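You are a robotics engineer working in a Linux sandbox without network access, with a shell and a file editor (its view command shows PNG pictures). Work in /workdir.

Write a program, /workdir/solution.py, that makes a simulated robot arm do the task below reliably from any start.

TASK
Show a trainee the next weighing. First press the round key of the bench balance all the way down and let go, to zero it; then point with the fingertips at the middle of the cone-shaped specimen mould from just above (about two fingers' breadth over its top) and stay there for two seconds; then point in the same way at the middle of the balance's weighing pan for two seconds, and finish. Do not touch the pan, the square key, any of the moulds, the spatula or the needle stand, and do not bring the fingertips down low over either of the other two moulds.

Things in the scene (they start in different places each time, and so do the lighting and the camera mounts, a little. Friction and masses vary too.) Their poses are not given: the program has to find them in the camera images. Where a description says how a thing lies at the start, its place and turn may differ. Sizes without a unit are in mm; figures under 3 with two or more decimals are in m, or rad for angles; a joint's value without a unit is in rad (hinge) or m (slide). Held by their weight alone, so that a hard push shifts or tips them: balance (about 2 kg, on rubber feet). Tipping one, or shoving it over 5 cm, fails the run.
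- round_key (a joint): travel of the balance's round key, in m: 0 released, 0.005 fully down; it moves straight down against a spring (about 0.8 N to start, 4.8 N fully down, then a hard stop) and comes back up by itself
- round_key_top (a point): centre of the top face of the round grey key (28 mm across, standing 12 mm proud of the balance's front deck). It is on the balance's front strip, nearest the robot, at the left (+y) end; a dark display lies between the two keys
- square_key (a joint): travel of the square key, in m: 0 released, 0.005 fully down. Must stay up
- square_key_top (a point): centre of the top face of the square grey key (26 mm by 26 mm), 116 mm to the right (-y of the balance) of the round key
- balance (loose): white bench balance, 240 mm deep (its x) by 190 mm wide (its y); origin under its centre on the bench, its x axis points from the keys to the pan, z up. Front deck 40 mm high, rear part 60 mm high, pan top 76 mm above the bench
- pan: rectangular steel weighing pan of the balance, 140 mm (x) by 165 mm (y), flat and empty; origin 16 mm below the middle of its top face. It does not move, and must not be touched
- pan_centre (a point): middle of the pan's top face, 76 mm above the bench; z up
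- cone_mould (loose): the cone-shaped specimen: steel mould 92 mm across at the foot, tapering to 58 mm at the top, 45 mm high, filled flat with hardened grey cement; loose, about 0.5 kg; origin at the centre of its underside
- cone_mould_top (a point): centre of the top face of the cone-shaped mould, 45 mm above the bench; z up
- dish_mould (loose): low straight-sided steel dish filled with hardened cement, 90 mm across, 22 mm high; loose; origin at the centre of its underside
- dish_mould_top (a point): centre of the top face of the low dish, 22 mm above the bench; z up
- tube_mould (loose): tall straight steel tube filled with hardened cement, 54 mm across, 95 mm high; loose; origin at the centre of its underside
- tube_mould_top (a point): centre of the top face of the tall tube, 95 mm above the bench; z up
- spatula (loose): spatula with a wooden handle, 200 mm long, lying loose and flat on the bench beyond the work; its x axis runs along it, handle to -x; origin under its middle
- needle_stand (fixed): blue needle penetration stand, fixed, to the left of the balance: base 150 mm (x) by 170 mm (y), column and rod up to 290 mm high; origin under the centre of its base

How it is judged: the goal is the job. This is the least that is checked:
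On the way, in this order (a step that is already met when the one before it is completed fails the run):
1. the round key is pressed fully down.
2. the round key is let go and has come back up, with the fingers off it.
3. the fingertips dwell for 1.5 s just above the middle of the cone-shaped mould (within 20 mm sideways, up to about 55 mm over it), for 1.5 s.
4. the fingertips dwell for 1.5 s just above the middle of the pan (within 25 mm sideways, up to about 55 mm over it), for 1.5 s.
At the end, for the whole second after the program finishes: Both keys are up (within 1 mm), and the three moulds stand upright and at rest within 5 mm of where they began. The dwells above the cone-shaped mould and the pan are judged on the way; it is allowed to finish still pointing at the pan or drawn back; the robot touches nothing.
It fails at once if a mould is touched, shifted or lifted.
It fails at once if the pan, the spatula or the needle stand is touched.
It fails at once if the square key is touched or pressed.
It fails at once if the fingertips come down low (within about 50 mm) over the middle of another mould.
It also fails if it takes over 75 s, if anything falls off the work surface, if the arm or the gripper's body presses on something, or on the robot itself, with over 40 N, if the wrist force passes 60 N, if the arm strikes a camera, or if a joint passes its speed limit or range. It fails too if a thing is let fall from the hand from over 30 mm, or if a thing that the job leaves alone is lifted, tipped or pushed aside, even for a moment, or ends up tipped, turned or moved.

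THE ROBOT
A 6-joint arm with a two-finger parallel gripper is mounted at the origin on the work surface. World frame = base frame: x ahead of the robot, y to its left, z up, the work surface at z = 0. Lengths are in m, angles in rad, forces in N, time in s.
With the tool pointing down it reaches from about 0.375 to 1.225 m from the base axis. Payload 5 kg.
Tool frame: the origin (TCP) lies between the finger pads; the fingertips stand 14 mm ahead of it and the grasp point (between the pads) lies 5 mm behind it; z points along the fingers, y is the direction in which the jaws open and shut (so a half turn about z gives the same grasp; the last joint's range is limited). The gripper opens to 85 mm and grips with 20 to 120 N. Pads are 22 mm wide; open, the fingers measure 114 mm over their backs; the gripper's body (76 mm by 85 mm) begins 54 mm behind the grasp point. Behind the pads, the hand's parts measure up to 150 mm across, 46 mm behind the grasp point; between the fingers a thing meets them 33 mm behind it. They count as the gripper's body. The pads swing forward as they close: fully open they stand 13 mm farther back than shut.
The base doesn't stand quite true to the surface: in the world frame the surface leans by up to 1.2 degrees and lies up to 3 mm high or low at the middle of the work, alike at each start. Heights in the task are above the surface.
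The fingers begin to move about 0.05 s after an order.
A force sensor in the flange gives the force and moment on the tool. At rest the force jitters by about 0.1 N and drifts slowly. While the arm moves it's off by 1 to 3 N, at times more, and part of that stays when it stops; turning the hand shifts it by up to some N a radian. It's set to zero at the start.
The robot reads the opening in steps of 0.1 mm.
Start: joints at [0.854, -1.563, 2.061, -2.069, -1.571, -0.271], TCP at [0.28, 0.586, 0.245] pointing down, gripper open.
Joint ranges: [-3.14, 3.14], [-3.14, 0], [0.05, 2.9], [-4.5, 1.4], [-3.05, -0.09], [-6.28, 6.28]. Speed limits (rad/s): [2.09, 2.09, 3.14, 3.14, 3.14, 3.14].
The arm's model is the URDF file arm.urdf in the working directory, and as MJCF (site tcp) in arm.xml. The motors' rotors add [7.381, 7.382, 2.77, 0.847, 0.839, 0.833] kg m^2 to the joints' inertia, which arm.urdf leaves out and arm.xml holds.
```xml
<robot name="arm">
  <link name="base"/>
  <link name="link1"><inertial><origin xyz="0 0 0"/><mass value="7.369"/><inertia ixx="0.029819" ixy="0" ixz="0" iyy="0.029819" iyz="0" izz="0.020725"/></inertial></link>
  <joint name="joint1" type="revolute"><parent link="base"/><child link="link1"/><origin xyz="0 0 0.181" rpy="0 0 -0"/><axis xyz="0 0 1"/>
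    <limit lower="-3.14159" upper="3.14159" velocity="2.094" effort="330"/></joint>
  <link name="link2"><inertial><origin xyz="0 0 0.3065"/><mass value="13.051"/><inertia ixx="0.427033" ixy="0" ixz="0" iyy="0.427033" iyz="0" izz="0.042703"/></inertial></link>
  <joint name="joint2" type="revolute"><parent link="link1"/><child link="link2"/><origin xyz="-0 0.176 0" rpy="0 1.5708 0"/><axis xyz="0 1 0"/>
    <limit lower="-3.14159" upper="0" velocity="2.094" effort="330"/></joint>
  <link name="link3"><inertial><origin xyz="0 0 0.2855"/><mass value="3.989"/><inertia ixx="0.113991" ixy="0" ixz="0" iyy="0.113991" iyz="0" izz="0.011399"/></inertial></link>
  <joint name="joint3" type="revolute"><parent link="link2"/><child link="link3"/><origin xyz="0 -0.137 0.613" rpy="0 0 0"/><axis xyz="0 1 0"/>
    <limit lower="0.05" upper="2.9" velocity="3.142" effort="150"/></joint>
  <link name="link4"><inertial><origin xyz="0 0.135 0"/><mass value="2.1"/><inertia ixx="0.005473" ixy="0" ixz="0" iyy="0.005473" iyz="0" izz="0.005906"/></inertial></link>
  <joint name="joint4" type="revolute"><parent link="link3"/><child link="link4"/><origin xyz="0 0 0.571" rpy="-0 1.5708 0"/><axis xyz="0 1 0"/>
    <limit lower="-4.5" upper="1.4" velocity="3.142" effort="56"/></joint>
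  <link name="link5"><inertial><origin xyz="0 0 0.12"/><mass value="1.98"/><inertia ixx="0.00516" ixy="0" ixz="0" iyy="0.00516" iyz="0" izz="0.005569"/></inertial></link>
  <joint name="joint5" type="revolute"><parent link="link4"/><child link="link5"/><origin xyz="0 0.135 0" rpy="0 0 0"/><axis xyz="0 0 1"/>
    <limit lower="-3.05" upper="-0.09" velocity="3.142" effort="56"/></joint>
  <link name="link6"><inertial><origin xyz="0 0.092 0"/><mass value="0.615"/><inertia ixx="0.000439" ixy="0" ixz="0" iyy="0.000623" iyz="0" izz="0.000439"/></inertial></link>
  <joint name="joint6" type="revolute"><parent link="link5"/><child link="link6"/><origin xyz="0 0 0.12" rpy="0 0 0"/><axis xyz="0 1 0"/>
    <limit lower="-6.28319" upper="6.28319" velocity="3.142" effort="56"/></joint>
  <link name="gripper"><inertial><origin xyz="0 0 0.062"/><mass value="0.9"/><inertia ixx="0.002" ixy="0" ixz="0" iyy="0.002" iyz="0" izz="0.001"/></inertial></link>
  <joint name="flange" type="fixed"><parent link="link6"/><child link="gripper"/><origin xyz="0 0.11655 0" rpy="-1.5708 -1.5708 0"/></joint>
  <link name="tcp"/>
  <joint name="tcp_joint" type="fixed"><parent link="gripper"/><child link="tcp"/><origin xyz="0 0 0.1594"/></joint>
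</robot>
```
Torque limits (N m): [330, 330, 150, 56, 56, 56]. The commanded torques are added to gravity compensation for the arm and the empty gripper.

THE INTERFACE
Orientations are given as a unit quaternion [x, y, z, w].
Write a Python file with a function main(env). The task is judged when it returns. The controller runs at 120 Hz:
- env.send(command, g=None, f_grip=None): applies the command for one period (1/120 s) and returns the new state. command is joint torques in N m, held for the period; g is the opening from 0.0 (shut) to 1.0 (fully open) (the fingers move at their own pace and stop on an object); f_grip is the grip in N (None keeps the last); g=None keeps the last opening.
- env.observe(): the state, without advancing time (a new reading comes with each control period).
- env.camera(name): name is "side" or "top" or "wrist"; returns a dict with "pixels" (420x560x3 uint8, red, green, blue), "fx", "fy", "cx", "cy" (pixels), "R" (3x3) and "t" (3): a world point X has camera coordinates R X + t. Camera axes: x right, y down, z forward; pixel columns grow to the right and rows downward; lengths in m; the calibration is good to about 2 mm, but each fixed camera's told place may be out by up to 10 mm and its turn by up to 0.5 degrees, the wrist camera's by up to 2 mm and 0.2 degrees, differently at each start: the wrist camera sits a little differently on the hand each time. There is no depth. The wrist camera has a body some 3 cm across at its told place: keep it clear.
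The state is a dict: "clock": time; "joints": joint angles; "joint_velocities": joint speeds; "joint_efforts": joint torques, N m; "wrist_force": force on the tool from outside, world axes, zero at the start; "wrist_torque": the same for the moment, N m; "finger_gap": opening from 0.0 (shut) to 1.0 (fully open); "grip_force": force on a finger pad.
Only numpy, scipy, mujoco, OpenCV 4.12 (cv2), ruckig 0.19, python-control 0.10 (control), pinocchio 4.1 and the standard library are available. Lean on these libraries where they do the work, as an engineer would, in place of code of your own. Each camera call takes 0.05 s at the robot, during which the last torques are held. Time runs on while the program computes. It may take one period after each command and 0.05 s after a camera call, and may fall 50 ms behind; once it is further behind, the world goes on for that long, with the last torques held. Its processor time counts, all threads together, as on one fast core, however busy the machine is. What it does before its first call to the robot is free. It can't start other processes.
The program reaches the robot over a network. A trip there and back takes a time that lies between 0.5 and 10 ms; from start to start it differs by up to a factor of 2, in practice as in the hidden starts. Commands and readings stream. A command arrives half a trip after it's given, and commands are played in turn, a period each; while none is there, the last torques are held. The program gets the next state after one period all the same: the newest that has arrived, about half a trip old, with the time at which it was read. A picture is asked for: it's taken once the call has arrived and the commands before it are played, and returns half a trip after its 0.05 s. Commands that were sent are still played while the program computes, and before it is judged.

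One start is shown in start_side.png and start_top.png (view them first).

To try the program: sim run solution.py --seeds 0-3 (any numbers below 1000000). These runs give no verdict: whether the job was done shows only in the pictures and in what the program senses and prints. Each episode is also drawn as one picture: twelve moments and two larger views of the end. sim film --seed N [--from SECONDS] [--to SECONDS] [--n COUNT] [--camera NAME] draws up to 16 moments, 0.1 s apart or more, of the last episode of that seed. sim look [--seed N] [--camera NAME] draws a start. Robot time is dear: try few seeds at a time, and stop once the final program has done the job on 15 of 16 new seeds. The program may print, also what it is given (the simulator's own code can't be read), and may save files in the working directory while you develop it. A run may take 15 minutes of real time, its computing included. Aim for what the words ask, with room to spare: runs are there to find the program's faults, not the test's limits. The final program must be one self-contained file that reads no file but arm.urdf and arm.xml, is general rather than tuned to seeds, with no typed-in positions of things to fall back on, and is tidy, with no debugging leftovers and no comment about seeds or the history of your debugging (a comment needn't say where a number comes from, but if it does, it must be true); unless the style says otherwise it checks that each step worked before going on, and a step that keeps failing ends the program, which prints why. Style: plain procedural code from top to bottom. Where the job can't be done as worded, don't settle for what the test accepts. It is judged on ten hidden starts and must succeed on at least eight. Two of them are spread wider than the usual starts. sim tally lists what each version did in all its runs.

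View /workdir/start_side.png

View /workdir/start_top.png

```bash
cd /workdir; ls -la; cat arm.xml; sim --help; sim run --help; sim look --help; sim film --help; nproc
```

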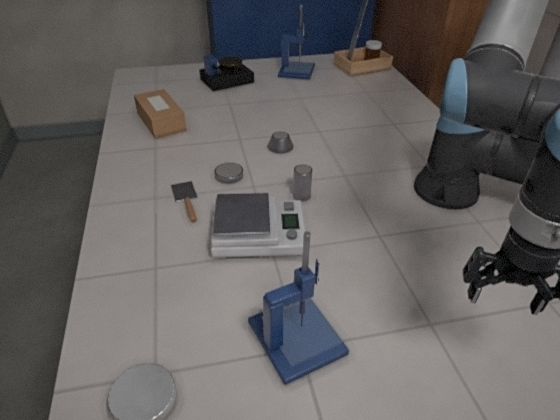

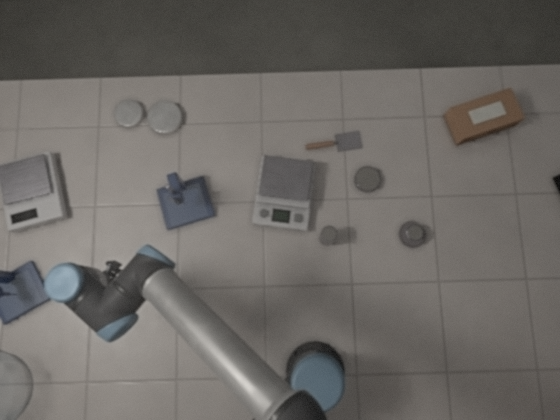

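```text
total 588
drwxr-xr-x  3 agent agent   4096 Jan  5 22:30 .
drwxr-xr-x 23 root  root    4096 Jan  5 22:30 ..
-rw-r--r--  1 agent agent   2861 Jan  1  1970 arm.urdf
-rw-r--r--  1 agent agent   1916 Jan  1  1970 arm.xml
drwxr-xr-x  2 agent agent   4096 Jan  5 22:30 pics
-rw-r--r--  1 agent agent 310045 Jan  1  1970 start_side.png
-rw-r--r--  1 agent agent 267902 Jan  1  1970 start_top.png
<mujoco model="arm">
  <compiler angle="radian" eulerseq="XYZ"/>
  <worldbody>
    <body name="link1" pos="0 0 0.181" euler="0 0 -0">
      <joint name="joint1" axis="0 0 1" range="-3.14159 3.14159" armature="7.38"/>
      <inertial pos="0 0 0" mass="7.369" fullinertia="0.029819 0.029819 0.020725 0 0 0"/>
      <body name="link2" pos="-0 0.176 0" euler="0 1.5708 0">
        <joint name="joint2" axis="0 1 0" range="-3.14159 0" armature="7.38"/>
        <inertial pos="0 0 0.3065" mass="13.051" fullinertia="0.427033 0.427033 0.042703 0 0 0"/>
        <body name="link3" pos="0 -0.137 0.613" euler="0 0 0">
          <joint name="joint3" axis="0 1 0" range="0.05 2.9" armature="2.77"/>
          <inertial pos="0 0 0.2855" mass="3.989" fullinertia="0.113991 0.113991 0.011399 0 0 0"/>
          <body name="link4" pos="0 0 0.571" euler="-0 1.5708 0">
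            <joint name="joint4" axis="0 1 0" range="-4.5 1.4" armature="0.847"/>
            <inertial pos="0 0.135 0" mass="2.1" fullinertia="0.005473 0.005473 0.005906 0 0 0"/>
            <body name="link5" pos="0 0.135 0" euler="0 0 0">
              <joint name="joint5" axis="0 0 1" range="-3.05 -0.09" armature="0.839"/>
              <inertial pos="0 0 0.12" mass="1.98" fullinertia="0.00516 0.00516 0.005569 0 0 0"/>
              <body name="link6" pos="0 0 0.12" euler="0 0 0">
                <joint name="joint6" axis="0 1 0" range="-6.28319 6.28319" armature="0.833"/>
                <inertial pos="0 0.092 0" mass="0.615" fullinertia="0.000439 0.000623 0.000439 0 0 0"/>
                <body name="gripper" pos="0 0.11655 0" euler="-1.5708 -1.5708 0">
                  <inertial pos="0 0 0.062" mass="0.9" diaginertia="0.002 0.002 0.001"/>
                  <site name="tcp" pos="0 0 0.1594"/>
                </body>
              </body>
            </body>
          </body>
        </body>
      </body>
    </body>
  </worldbody>
</mujoco>usage: sim [-h] {run,look,film,tally} ...

positional arguments:
  {run,look,film,tally}

options:
  -h, --help            show this help message and exit
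usage: sim run [-h] [--seeds SEEDS] [--film] program

positional arguments:
  program

options:
  -h, --help     show this help message and exit
  --seeds SEEDS
  --film
usage: sim look [-h] [--seed SEED] [--camera CAMERA]

options:
  -h, --help       show this help message and exit
  --seed SEED
  --camera CAMERA
usage: sim film [-h] [--seed SEED] [--from START] [--to STOP] [--n N]
                [--camera CAMERA]

options:
  -h, --help       show this help message and exit
  --seed SEED
  --from START
  --to STOP
  --n N
  --camera CAMERA
4
```

```bash
cd /workdir; for s in 0 1 2; do sim look --seed $s; done; sim look --seed 0 --camera wrist; ls -la pics; sim tally
```

```text
picture: /workdir/pics/look_1.png
picture: /workdir/pics/look_2.png
picture: /workdir/pics/look_3.png
picture: /workdir/pics/look_4.png
total 1224
drwxr-xr-x 2 agent agent   4096 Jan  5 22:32 .
drwxr-xr-x 3 agent agent   4096 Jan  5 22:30 ..
-rw-r--r-- 1 agent agent 310986 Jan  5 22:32 look_1.png
-rw-r--r-- 1 agent agent 317404 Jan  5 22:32 look_2.png
-rw-r--r-- 1 agent agent 310882 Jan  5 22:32 look_3.png
-rw-r--r-- 1 agent agent 301340 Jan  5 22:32 look_4.png
no runs yet
```

```bash
cd /workdir; for s in 0 1 2 3 4 5 6 7 8 9 10 11; do sim look --seed $s --camera top; done; python3 -c "
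import cv2,numpy as np
im=[cv2.imread(f'pics/look_{i}.png') for i in range(5,17)]
print(im[0].shape)
cv2.imwrite('pics/m.png',np.vstack([np.hstack(im[i:i+3]) for i in range(0,12,3)]))
im=[cv2.imread(f'pics/look_{i}.png') for i in range(1,5)]
cv2.imwrite('pics/m2.png',np.vstack([np.hstack(im[i:i+2]) for i in range(0,4,2)]))
"
```

View /workdir/pics/m.png

View /workdir/pics/m2.png

```text
picture: /workdir/pics/look_5.png
picture: /workdir/pics/look_6.png
picture: /workdir/pics/look_7.png
picture: /workdir/pics/look_8.png
picture: /workdir/pics/look_9.png
picture: /workdir/pics/look_10.png
picture: /workdir/pics/look_11.png
picture: /workdir/pics/look_12.png
picture: /workdir/pics/look_13.png
picture: /workdir/pics/look_14.png
picture: /workdir/pics/look_15.png
picture: /workdir/pics/look_16.png
(420, 560, 3)
```

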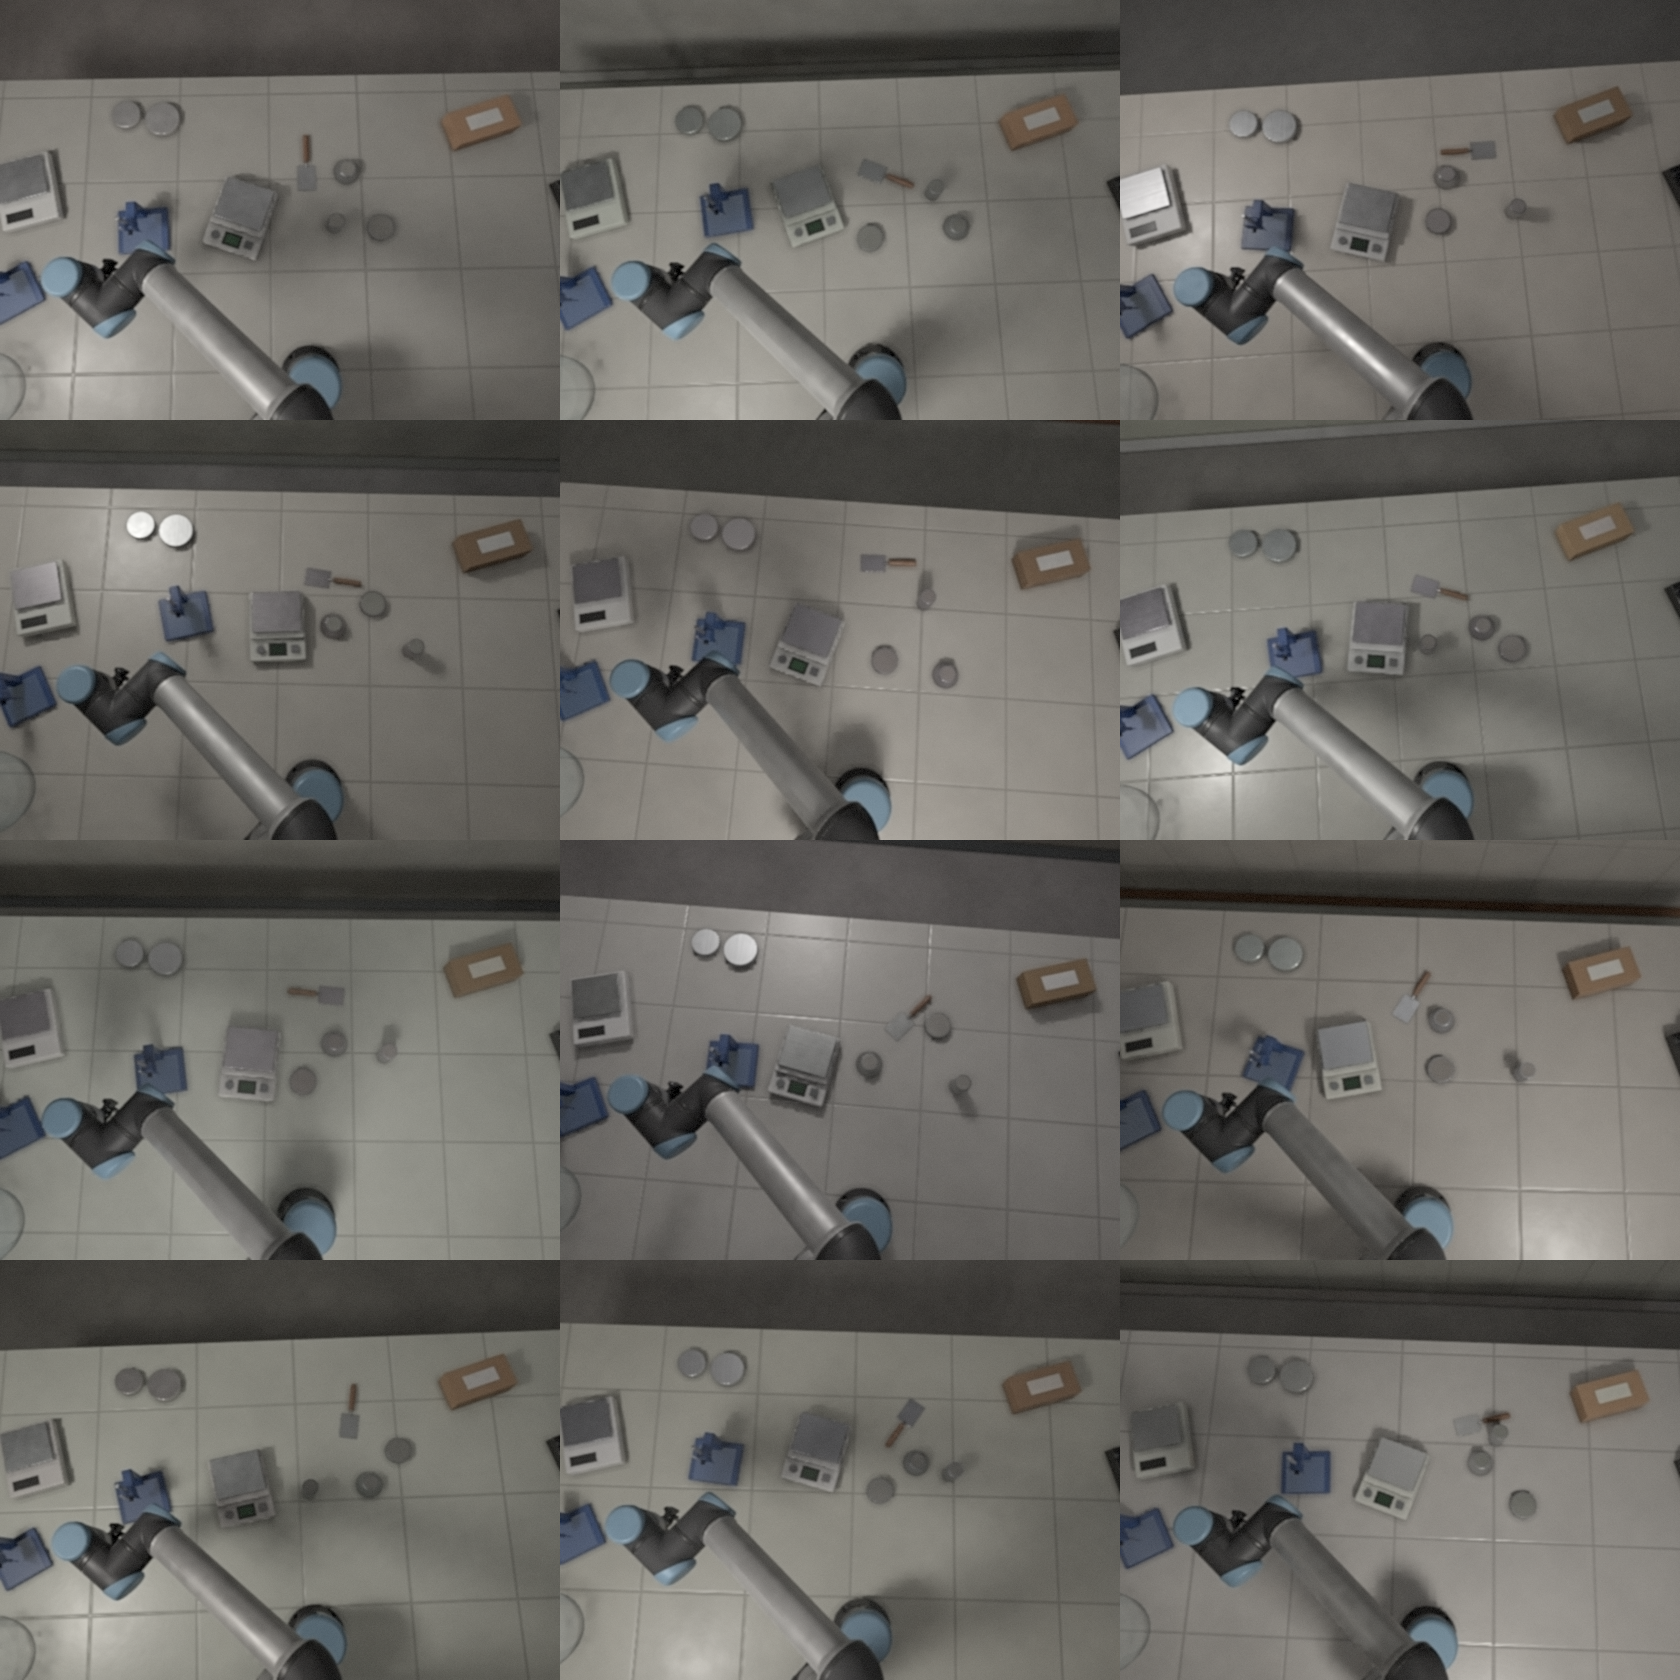

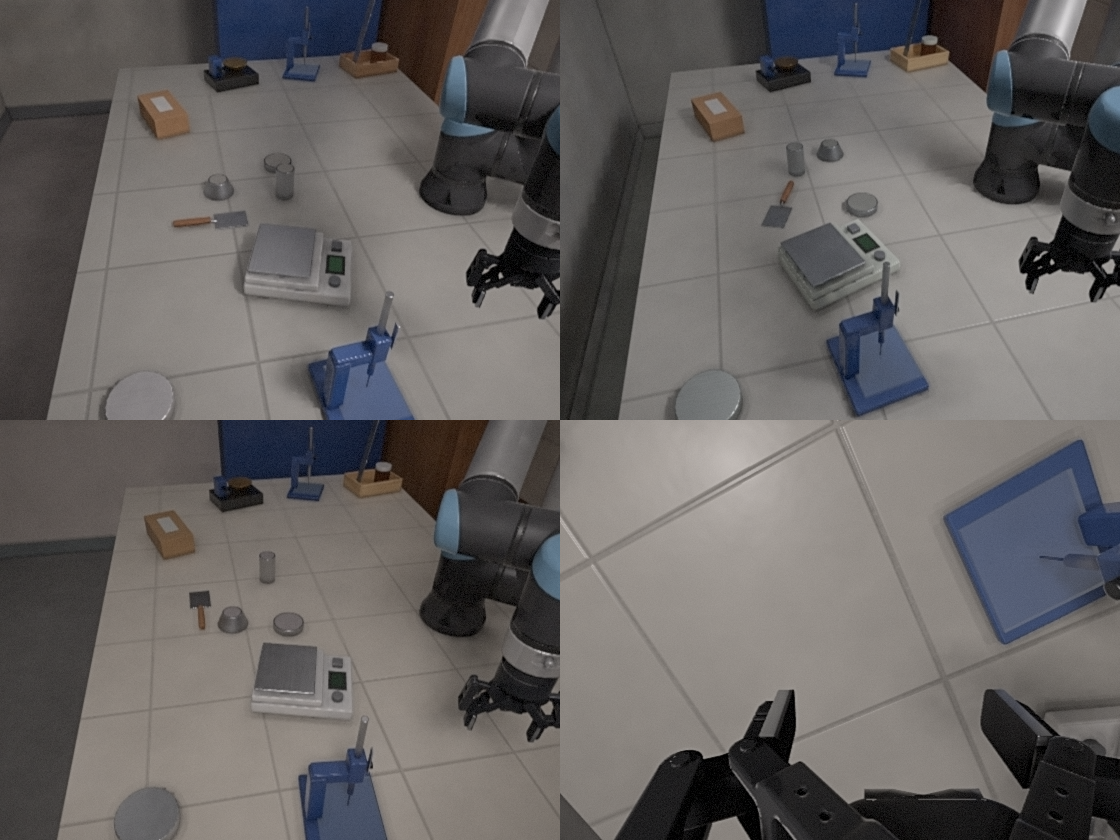

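```bash
cd /workdir; mkdir -p dev data; cat > dev/probe.py <<'E'
import numpy as np, mujoco
def main(env):
    np.set_printoptions(precision=4,suppress=True)
    m=mujoco.MjModel.from_xml_path('arm.xml'); d=mujoco.MjData(m)
    s=env.observe(); print(s)
    d.qpos[:]=s['joints']; mujoco.mj_forward(m,d)
    p=d.site_xpos[0]; R=d.site_xmat[0].reshape(3,3); print(p,R)
    for n in ['side','top','wrist']:
        c=env.camera(n); C=-np.array(c['R']).T@c['t']
        print(n,{k:v for k,v in c.items() if k!='pixels'},C, env.observe()['clock'])
    print(R.T@(C-p), R.T@np.array(c['R']).T)
    for i in range(10):
        s=env.send(np.zeros(6)); print(s['clock'],np.array(s['joints'])*1000,s['joint_velocities'],s['wrist_force'])
E
sim run dev/probe.py --seeds 0
```

```text
seed 0: ran (1.57 s)
  peaks (forces smoothed over 0.04 s; joint_speed as a share of its limit): {'wrist_N': 0.39, 'joint_speed': 0.0}
  printed:
    {'clock': 0.0, 'joints': array([ 0.854 , -1.5629,  2.062 , -2.0685, -1.5708, -0.271 ]), 'joint_velocities': array([ 0.0003, -0.0002, -0.0006, -0.0003, -0.0005, -0.    ]), 'joint_efforts': array([  0.7219, -42.2717, -41.3816,  -4.1354,   0.0257,   0.0108]), 'wrist_force': array([0., 0., 0.]), 'wrist_torque': array([-0.0001, -0.0011,  0.0007]), 'grip_force': 0.0, 'finger_gap': 1.0004918032786885}
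    [0.2799 0.5861 0.2445] [[ 0.4312  0.9023 -0.0009]
     [ 0.9023 -0.4312 -0.0011]
     [-0.0014 -0.0004 -1.    ]]
    side {'fx': 449.37173527832783, 'fy': 449.37173527832783, 'cx': 277.6478080456008, 'cy': 211.02547916348342, 'R': array([[-0.9812,  0.1931,  0.0059],
           [ 0.1158,  0.6126, -0.7819],
           [-0.1546, -0.7664, -0.6234]]), 't': array([ 0.5158, -0.051 ,  1.3397])} [0.7191 0.9585 0.7923] 0.0583
    top {'fx': 504.5145306189365, 'fy': 504.5145306189365, 'cx': 281.9517163632151, 'cy': 207.41227617542353, 'R': array([[-0.0228, -0.9997,  0.0055],
           [-0.9759,  0.0211, -0.2174],
           [ 0.2172, -0.0103, -0.9761]]), 't': array([0.0932, 0.5464, 1.6295])} [0.1814 0.0984 1.7088] 0.1167
    wrist {'fx': 316.8444654196334, 'fy': 316.8444654196334, 'cx': 282.8071272191848, 'cy': 211.38496266349532, 'R': array([[ 0.9025, -0.4306, -0.0007],
           [-0.4116, -0.8631,  0.2928],
           [-0.1267, -0.264 , -0.9562]]), 't': array([0.0206, 0.5828, 0.5683])} [0.2933 0.6618 0.3728] 0.1833
    [ 0.0739 -0.0207 -0.1283] [[ 0.0006 -0.9566 -0.2915]
     [ 1.      0.0007 -0.0001]
     [ 0.0003 -0.2915  0.9566]]
    0.1917 [  853.9958 -1562.9097  2062.0315 -2068.5208 -1570.7996  -271.0012] [-0.0002  0.0002  0.0004 -0.0002  0.0002  0.0001] [0.0853 0.0754 0.0089]
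    0.2 [  853.9966 -1562.9076  2062.0308 -2068.523  -1570.7976  -271.0026] [-0.0003 -0.0004 -0.0008  0.0001 -0.0005  0.0005] [-0.2276 -0.0407 -0.2271]
    0.2083 [  853.9911 -1562.9096  2062.0302 -2068.5236 -1570.7965  -271.001 ] [ 0.0002  0.0008  0.0001  0.0003 -0.0002 -0.0002] [-0.0198  0.0357  0.0752]
    0.2167 [  853.9951 -1562.9098  2062.0324 -2068.5203 -1570.7986  -271.0021] [ 0.     -0.      0.0003  0.0002  0.0002  0.    ] [-0.0357  0.0817 -0.029 ]
    0.225 [  853.9937 -1562.9087  2062.0312 -2068.5222 -1570.7962  -271.0017] [-0.0002  0.0001 -0.0006 -0.0005  0.0001  0.0007] [ 0.1955  0.059  -0.1501]
    0.2333 [  853.9937 -1562.91    2062.0305 -2068.5205 -1570.7968  -271.001 ] [-0.0001 -0.0002 -0.0001 -0.      0.0006  0.0001] [-0.0466 -0.0137 -0.0754]
    0.2417 [  853.9935 -1562.9054  2062.0287 -2068.521  -1570.7961  -270.9971] [-0.0002  0.0005  0.0001  0.0007 -0.0003  0.0002] [-0.0003 -0.011  -0.0301]
    0.25 [  853.9936 -1562.9059  2062.0329 -2068.5226 -1570.7996  -271.0007] [ 0.0003 -0.0005  0.0003  0.0003  0.0002 -0.0003] [-0.1047 -0.1724  0.0083]
    0.2583 [  853.9936 -1562.9068  2062.0269 -2068.522  -1570.7959  -271.0022] [ 0.0001  0.0004  0.0002 -0.0004  0.     -0.0003] [-0.0441  0.1713  0.0308]
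    0.2667 [  853.998  -1562.9074  2062.0311 -2068.5221 -1570.7964  -271.0016] [-0.0005  0.0001  0.0002  0.0002 -0.0001  0.0002] [-0.0165 -0.0967 -0.0893]
seed 0 drawn, picture: /workdir/pics/film_1_0.png
1 run
```

```bash
cd /workdir; cat > dev/collect.py <<'E'
import numpy as np, mujoco, cv2, pickle, time, os
from ruckig import Ruckig, InputParameter, Trajectory
from scipy.spatial.transform import Rotation as Rot
m=mujoco.MjModel.from_xml_path('arm.xml'); d=mujoco.MjData(m)
DT=1/120
def fk(q):
    d.qpos[:]=q; mujoco.mj_kinematics(m,d); mujoco.mj_comPos(m,d)
    J=np.zeros((6,6)); mujoco.mj_jacSite(m,d,J[:3],J[3:],0)
    return d.site_xpos[0].copy(), d.site_xmat[0].reshape(3,3).copy(), J
def ik(pose,q):
    c,s=np.cos(pose[3]),np.sin(pose[3]); Rd=np.array([[c,s,0],[s,-c,0],[0,0,-1]])
    for _ in range(3):
        p,R,J=fk(q); q=q+np.linalg.solve(J,np.r_[pose[:3]-p,cv2.Rodrigues(Rd@R.T)[0].ravel()])
    return q
def main(env):
    s=env.observe(); p,R,_=fk(s['joints'])
    A=dict(s=s,q=np.array(s['joints']),v=np.zeros(6),I=np.zeros(6),pose=np.r_[p,np.arctan2(R[1,0],R[0,0])])
    A['q']=ik(A['pose'],A['q'])
    log=[];views=[]
    def step(pose):
        q=ik(pose,A['q']); v=(q-A['q'])/DT; a=(v-A['v'])/DT
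        s=A['s']; e=A['q']-s['joints']; ev=A['v']-s['joint_velocities']
        A['I']+=e*DT
        d.qpos[:]=q; d.qvel[:]=v; d.qacc[:]=a+400*e+34*ev+1500*A['I']
        g=m.opt.gravity.copy(); m.opt.gravity[:]=0; mujoco.mj_inverse(m,d); tau=d.qfrc_inverse.copy()
        A.update(q=q,v=v,pose=pose,s=env.send(tau,g=0.0,f_grip=40))
        s=A['s']; log.append(np.r_[s['clock'],q,s['joints'],v,s['joint_velocities'],tau,s['wrist_force'],pose[:3]-fk(s['joints'])[0]])
    def move(goal):
        i=InputParameter(4); i.current_position=list(A['pose']); i.target_position=list(goal)
        i.max_velocity=[.4,.4,.4,1]; i.max_acceleration=[1,1,1,2]; i.max_jerk=[5,5,5,10]
        t=Trajectory(4); Ruckig(4).calculate(i,t)
        for k in np.arange(DT,t.duration+.4,DT): step(np.array(t.at_time(min(k,t.duration))[0]))
    def snap(n):
        c=env.camera(n); c['name']=n; views.append(c); A['s']=env.observe(); return c
    top=snap('top'); snap('side')
    move(np.r_[p[:2],.42,A['pose'][3]])
    for y in (.25,0,-.25):
        move([.56,y,.42,0]); snap('wrist')
    env.send(np.zeros(6)); t=time.process_time(); q0=env.observe()['joints']
    while time.process_time()-t<1: pass
    A['s']=env.send(np.zeros(6)); print('drift',A['s']['joints']-q0,A['s']['clock'])
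    c=views[2]; im=cv2.GaussianBlur(c['pixels'].astype(np.float32),(0,0),4)
    g=(im[...,1]-np.maximum(im[...,0],im[...,2]))/(im.sum(2)+60); v,u=np.unravel_index(g.argmax(),g.shape)
    C=-c['R'].T@c['t']; r=c['R'].T@[(u-c['cx'])/c['fx'],(v-c['cy'])/c['fy'],1]; X=C+r*(.04-C[2])/r[2]; print(X)
    if .35<X[0]<.65 and .05<X[1]<.32:
        move([X[0],X[1]-.05,.42,0])
        move([X[0]+.05,X[1]-.1,.25,0]); snap('wrist')
        move([X[0]+.03,X[1]+.03,.25,0]); snap('wrist')
        move([X[0]-.03,X[1]+.03,.15,0]); snap('wrist')
    n=len([f for f in os.listdir('data') if f.startswith('c')])
    pickle.dump((views,np.array(log)),open('data/c_%d.pkl'%int(top['fx']*1000),'wb')); print(int(top['fx']*1000))
E
sim run dev/collect.py --seeds 0-1; ls data
```

```text
seed 0: ran (15.89 s, 1.01 s of it while the program computed)
  peaks (forces smoothed over 0.04 s; joint_speed as a share of its limit): {'wrist_N': 42.71, 'joint_speed': 1.07}
  printed:
    drift [ 0.04388482 -0.27428282 -0.60666383 -0.24965855  0.00731063 -0.00104185] 8.25
    [0.43661816 0.24812513 0.04      ]
    504514
seed 1: ran (15.67 s, 0.96 s of it while the program computed)
  peaks (forces smoothed over 0.04 s; joint_speed as a share of its limit): {'wrist_N': 42.59, 'joint_speed': 1.05}
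  printed:
    drift [ 0.06141208 -0.24910558 -0.42338854 -0.16738996  0.01511862 -0.00055142] 8.1833
    [0.48662601 0.18360793 0.04      ]
    504514
seed 0 drawn, picture: /workdir/pics/film_3_0.png
seed 1 drawn, picture: /workdir/pics/film_3_1.png
2 run
c_504514.pkl
```

```bash
cd /workdir; cat > dev/plot.py <<'E'
import pickle,sys,numpy as np
v,L=pickle.load(open(sys.argv[1],'rb'))
try:
    import matplotlib; matplotlib.use('Agg'); import matplotlib.pyplot as P
except Exception as e: print(e)
import cv2
def plot(t,Ys,fn):
    ims=[]
    cols=[(255,0,0),(0,160,0),(0,0,255),(200,200,0),(200,0,200),(0,0,0)]
    for name,Y in Ys:
        im=np.full((230,1500,3),255,np.uint8); lo,hi=Y.min(),Y.max()
        for k in range(Y.shape[1]):
            cv2.polylines(im,[np.c_[(t-t[0])/(t[-1]-t[0])*1499,220-(Y[:,k]-lo)/(hi-lo)*200].astype(np.int32)],0,cols[k])
        cv2.putText(im,f'{name} [{lo:.4g},{hi:.4g}] t {t[0]:.1f}-{t[-1]:.1f}',(5,14),0,.5,(0,0,0)); im[-1]=0; ims.append(im)
    cv2.imwrite(fn,np.vstack(ims))
L=L[L[:,0]<float(sys.argv[2])]
plot(L[:,0],[('e',L[:,1:7]-L[:,7:13]),('v',L[:,19:25]),('tau',L[:,25:31]),('F',L[:,31:34]),('ep',L[:,34:37])],'pics/p.png')
im=[x['pixels'][...,::-1] for x in v[2:8]]
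cv2.imwrite('pics/m.png',np.vstack([np.hstack(im[:3]),np.hstack(im[3:])]))
np.set_printoptions(precision=3,suppress=True,linewidth=150); print(L[-8:,19:31])
E
python3 dev/plot.py data/c_504514.pkl 7.3
```

View /workdir/pics/p.png

View /workdir/pics/m.png

```text
[[   0.034   -0.18    -0.256   -0.096    0.004    0.       6.357   -0.29     8.325    1.193    0.292    0.008]
 [   0.023   -0.033    0.01     0.008    0.007   -0.     -18.205  100.072   60.441    7.069   -0.291   -0.003]
 [  -0.033    0.18     0.261    0.099   -0.005   -0.      -8.768   12.1     -1.241   -0.332   -0.309    0.009]
 [  -0.028    0.055    0.021    0.003   -0.008   -0.      17.722 -100.866  -61.698   -7.255    0.296    0.007]
 [   0.03    -0.176   -0.265   -0.1      0.004   -0.      11.051  -24.514   -6.017   -0.483    0.36     0.002]
 [   0.031   -0.077   -0.053   -0.015    0.009   -0.     -16.889   99.756   62.414    7.355   -0.253    0.005]
 [  -0.028    0.171    0.264    0.101   -0.002    0.001  -13.05    36.752   13.682    1.396   -0.388    0.008]
 [  -0.036    0.1      0.086    0.028   -0.009   -0.      15.927  -97.632  -62.064   -7.347    0.193   -0.017]]
```

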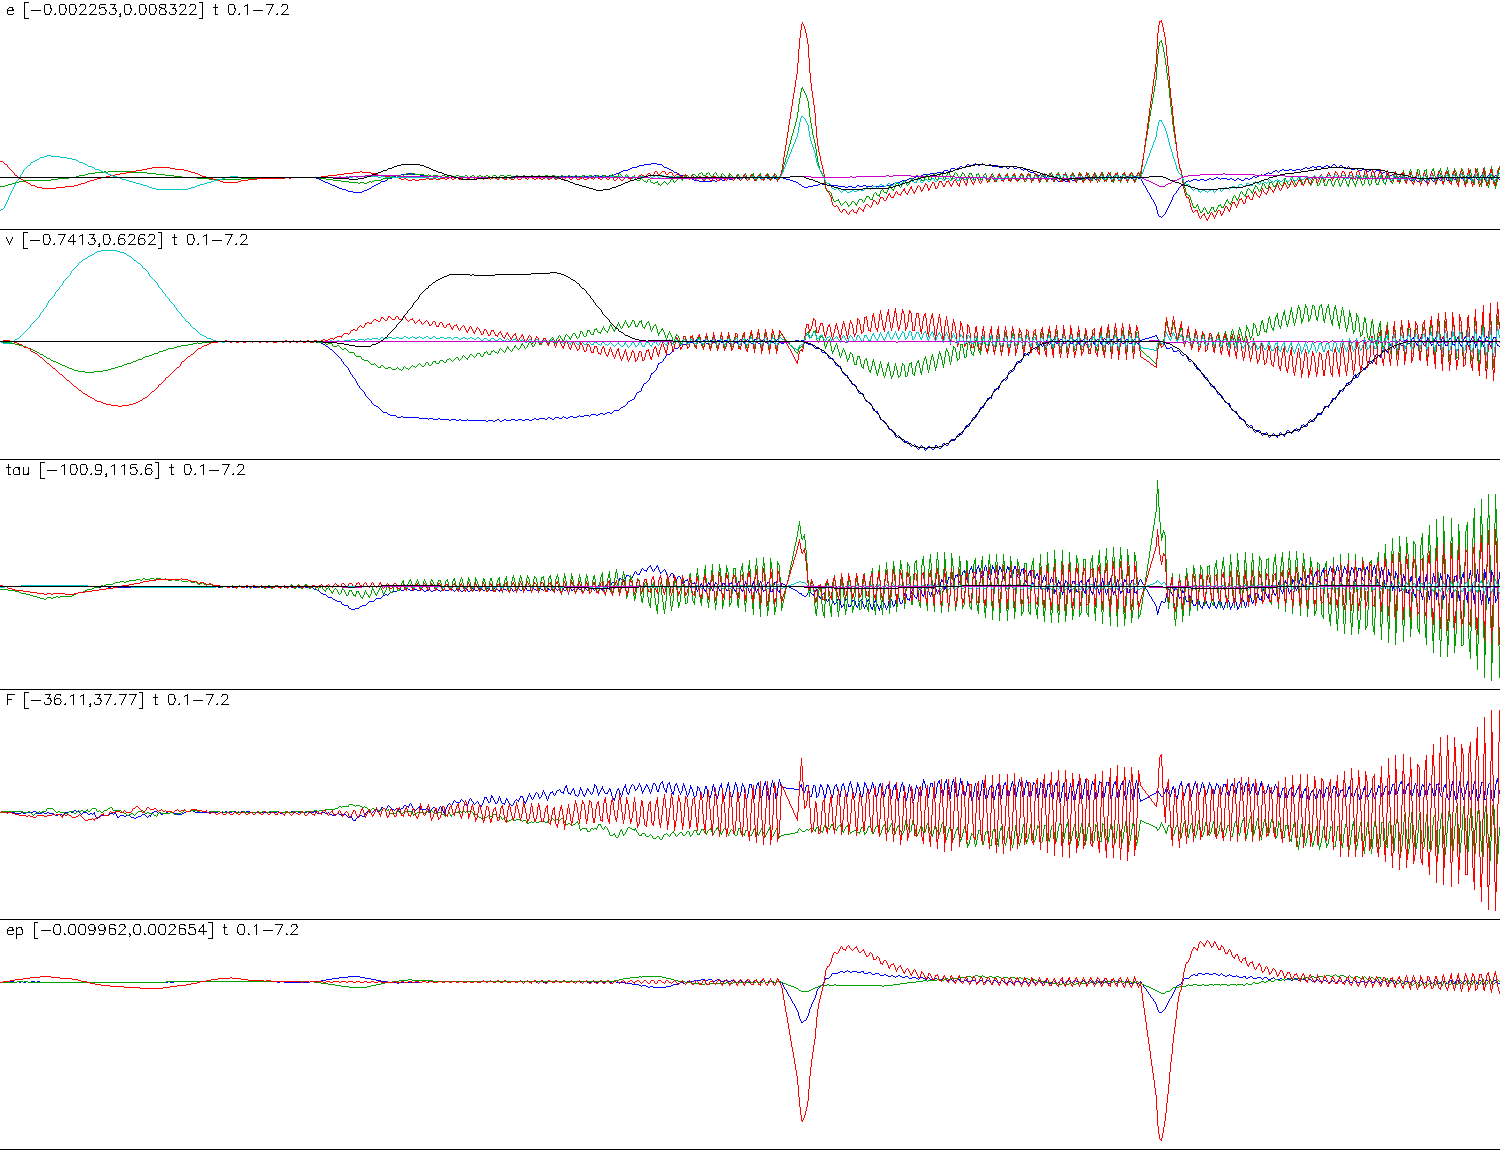

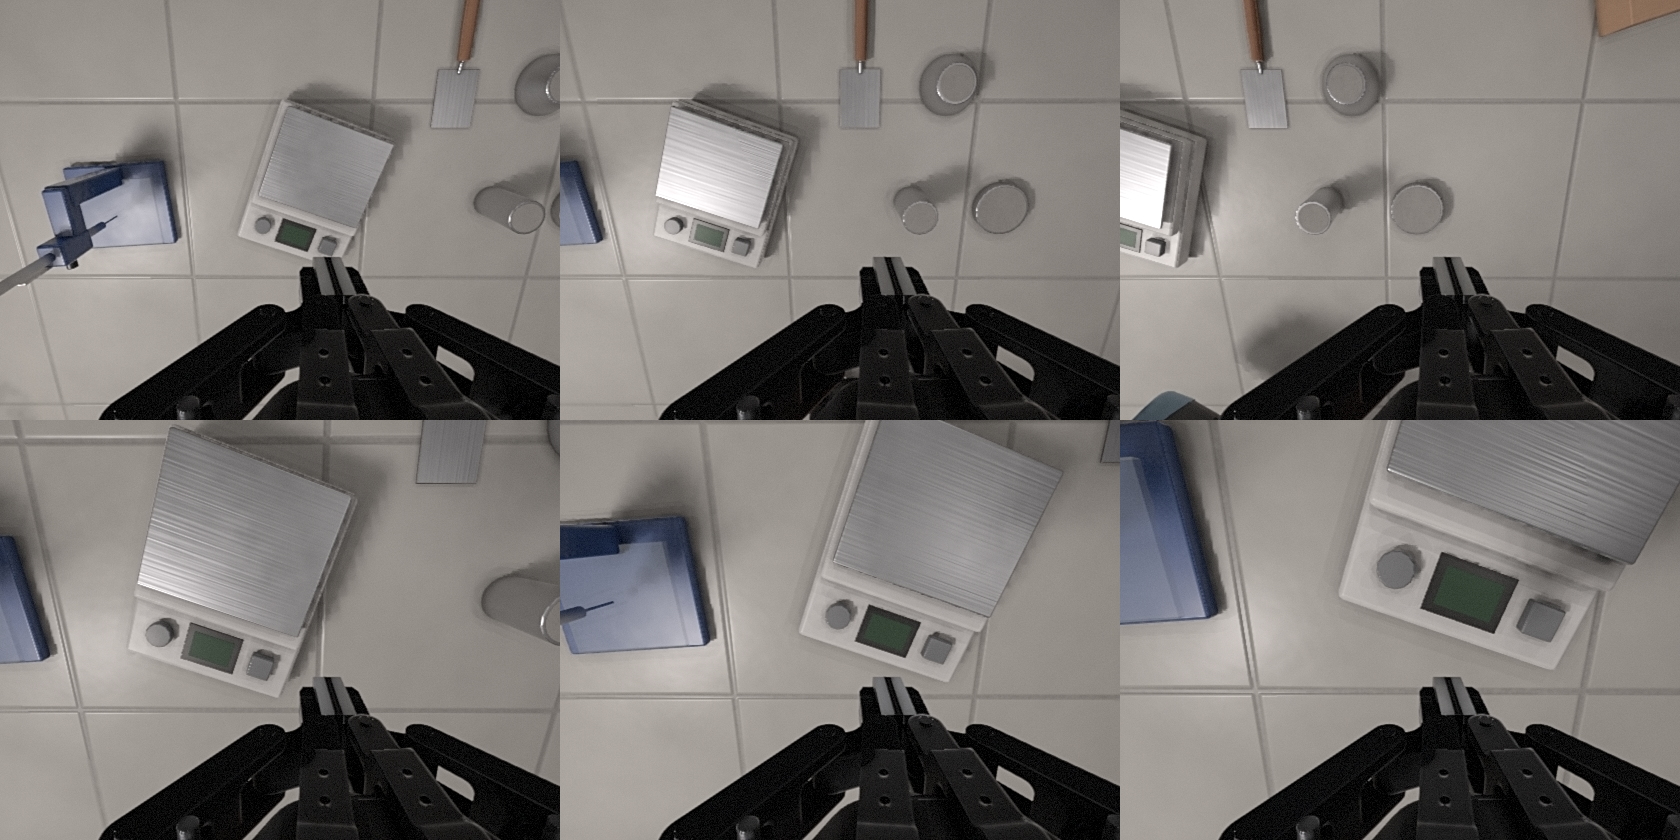

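```bash
cd /workdir; python3 - <<'E'
s=open('dev/collect.py').read()
s=s.replace("d.qacc[:]=a+400*e+34*ev+1500*A['I']","A['f']=A.get('f',0)+.4*(80*e+14*ev+150*A['I']-A.get('f',0)); d.qacc[:]=a+A['f']")
s=s.replace("def step(pose):","def step(pose,extra=0):").replace("tau=d.qfrc_inverse.copy()","tau=d.qfrc_inverse+extra")
s=s.replace("    env.send(np.zeros(6)); t=","    for k in range(60): step(A['pose'])\n    t=")
s=s.replace("while time.process_time()-t<1:","while time.process_time()-t<.5:")
s=s.replace("    c=views[2];","    for k in range(720): step(A['pose'],np.random.randn(6)*[5,5,2,.6,.6,.6])\n    c=views[2];")
s=s.replace("int(top['fx']*1000)","int(abs(top['t'][0])*1e6)")
open('dev/ident.py','w').write(s)
E
sim run dev/ident.py --seeds 1; rm data/c_504514.pkl; python3 dev/plot.py data/c_*.pkl 100
```

View /workdir/pics/p.png

```text
seed 1: ran (21.66 s, 0.46 s of it while the program computed)
  peaks (forces smoothed over 0.04 s; joint_speed as a share of its limit): {'wrist_N': 2.04, 'joint_speed': 0.36}
  printed:
    drift [ 4.52342835e-04  7.44262021e-05  3.63622747e-05  4.63502796e-04
     -1.55256969e-04  4.19518738e-04] 8.175
    [0.4868427  0.18493404 0.04      ]
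    123275
seed 1 drawn, picture: /workdir/pics/film_4_1.png
1 run
[[ 0.001  0.001  0.001  0.001 -0.    -0.    -0.011 -0.031 -0.055  0.012 -0.001 -0.001]
 [-0.    -0.001  0.     0.002 -0.    -0.    -0.043 -0.054 -0.064  0.012 -0.    -0.001]
 [ 0.    -0.     0.001  0.002 -0.    -0.    -0.015 -0.002 -0.048  0.009  0.002  0.001]
 [-0.    -0.     0.001  0.002  0.    -0.    -0.033  0.02  -0.051  0.006  0.002 -0.   ]
 [ 0.    -0.     0.001  0.002  0.    -0.    -0.027  0.025 -0.056  0.006  0.001  0.   ]
 [-0.001  0.     0.001  0.002 -0.    -0.    -0.028  0.021 -0.061  0.006  0.001  0.001]
 [ 0.    -0.    -0.     0.002  0.     0.     0.009 -0.018 -0.073  0.005  0.001  0.001]
 [ 0.     0.     0.     0.002  0.001 -0.    -0.01  -0.006 -0.054  0.005 -0.    -0.001]]
```

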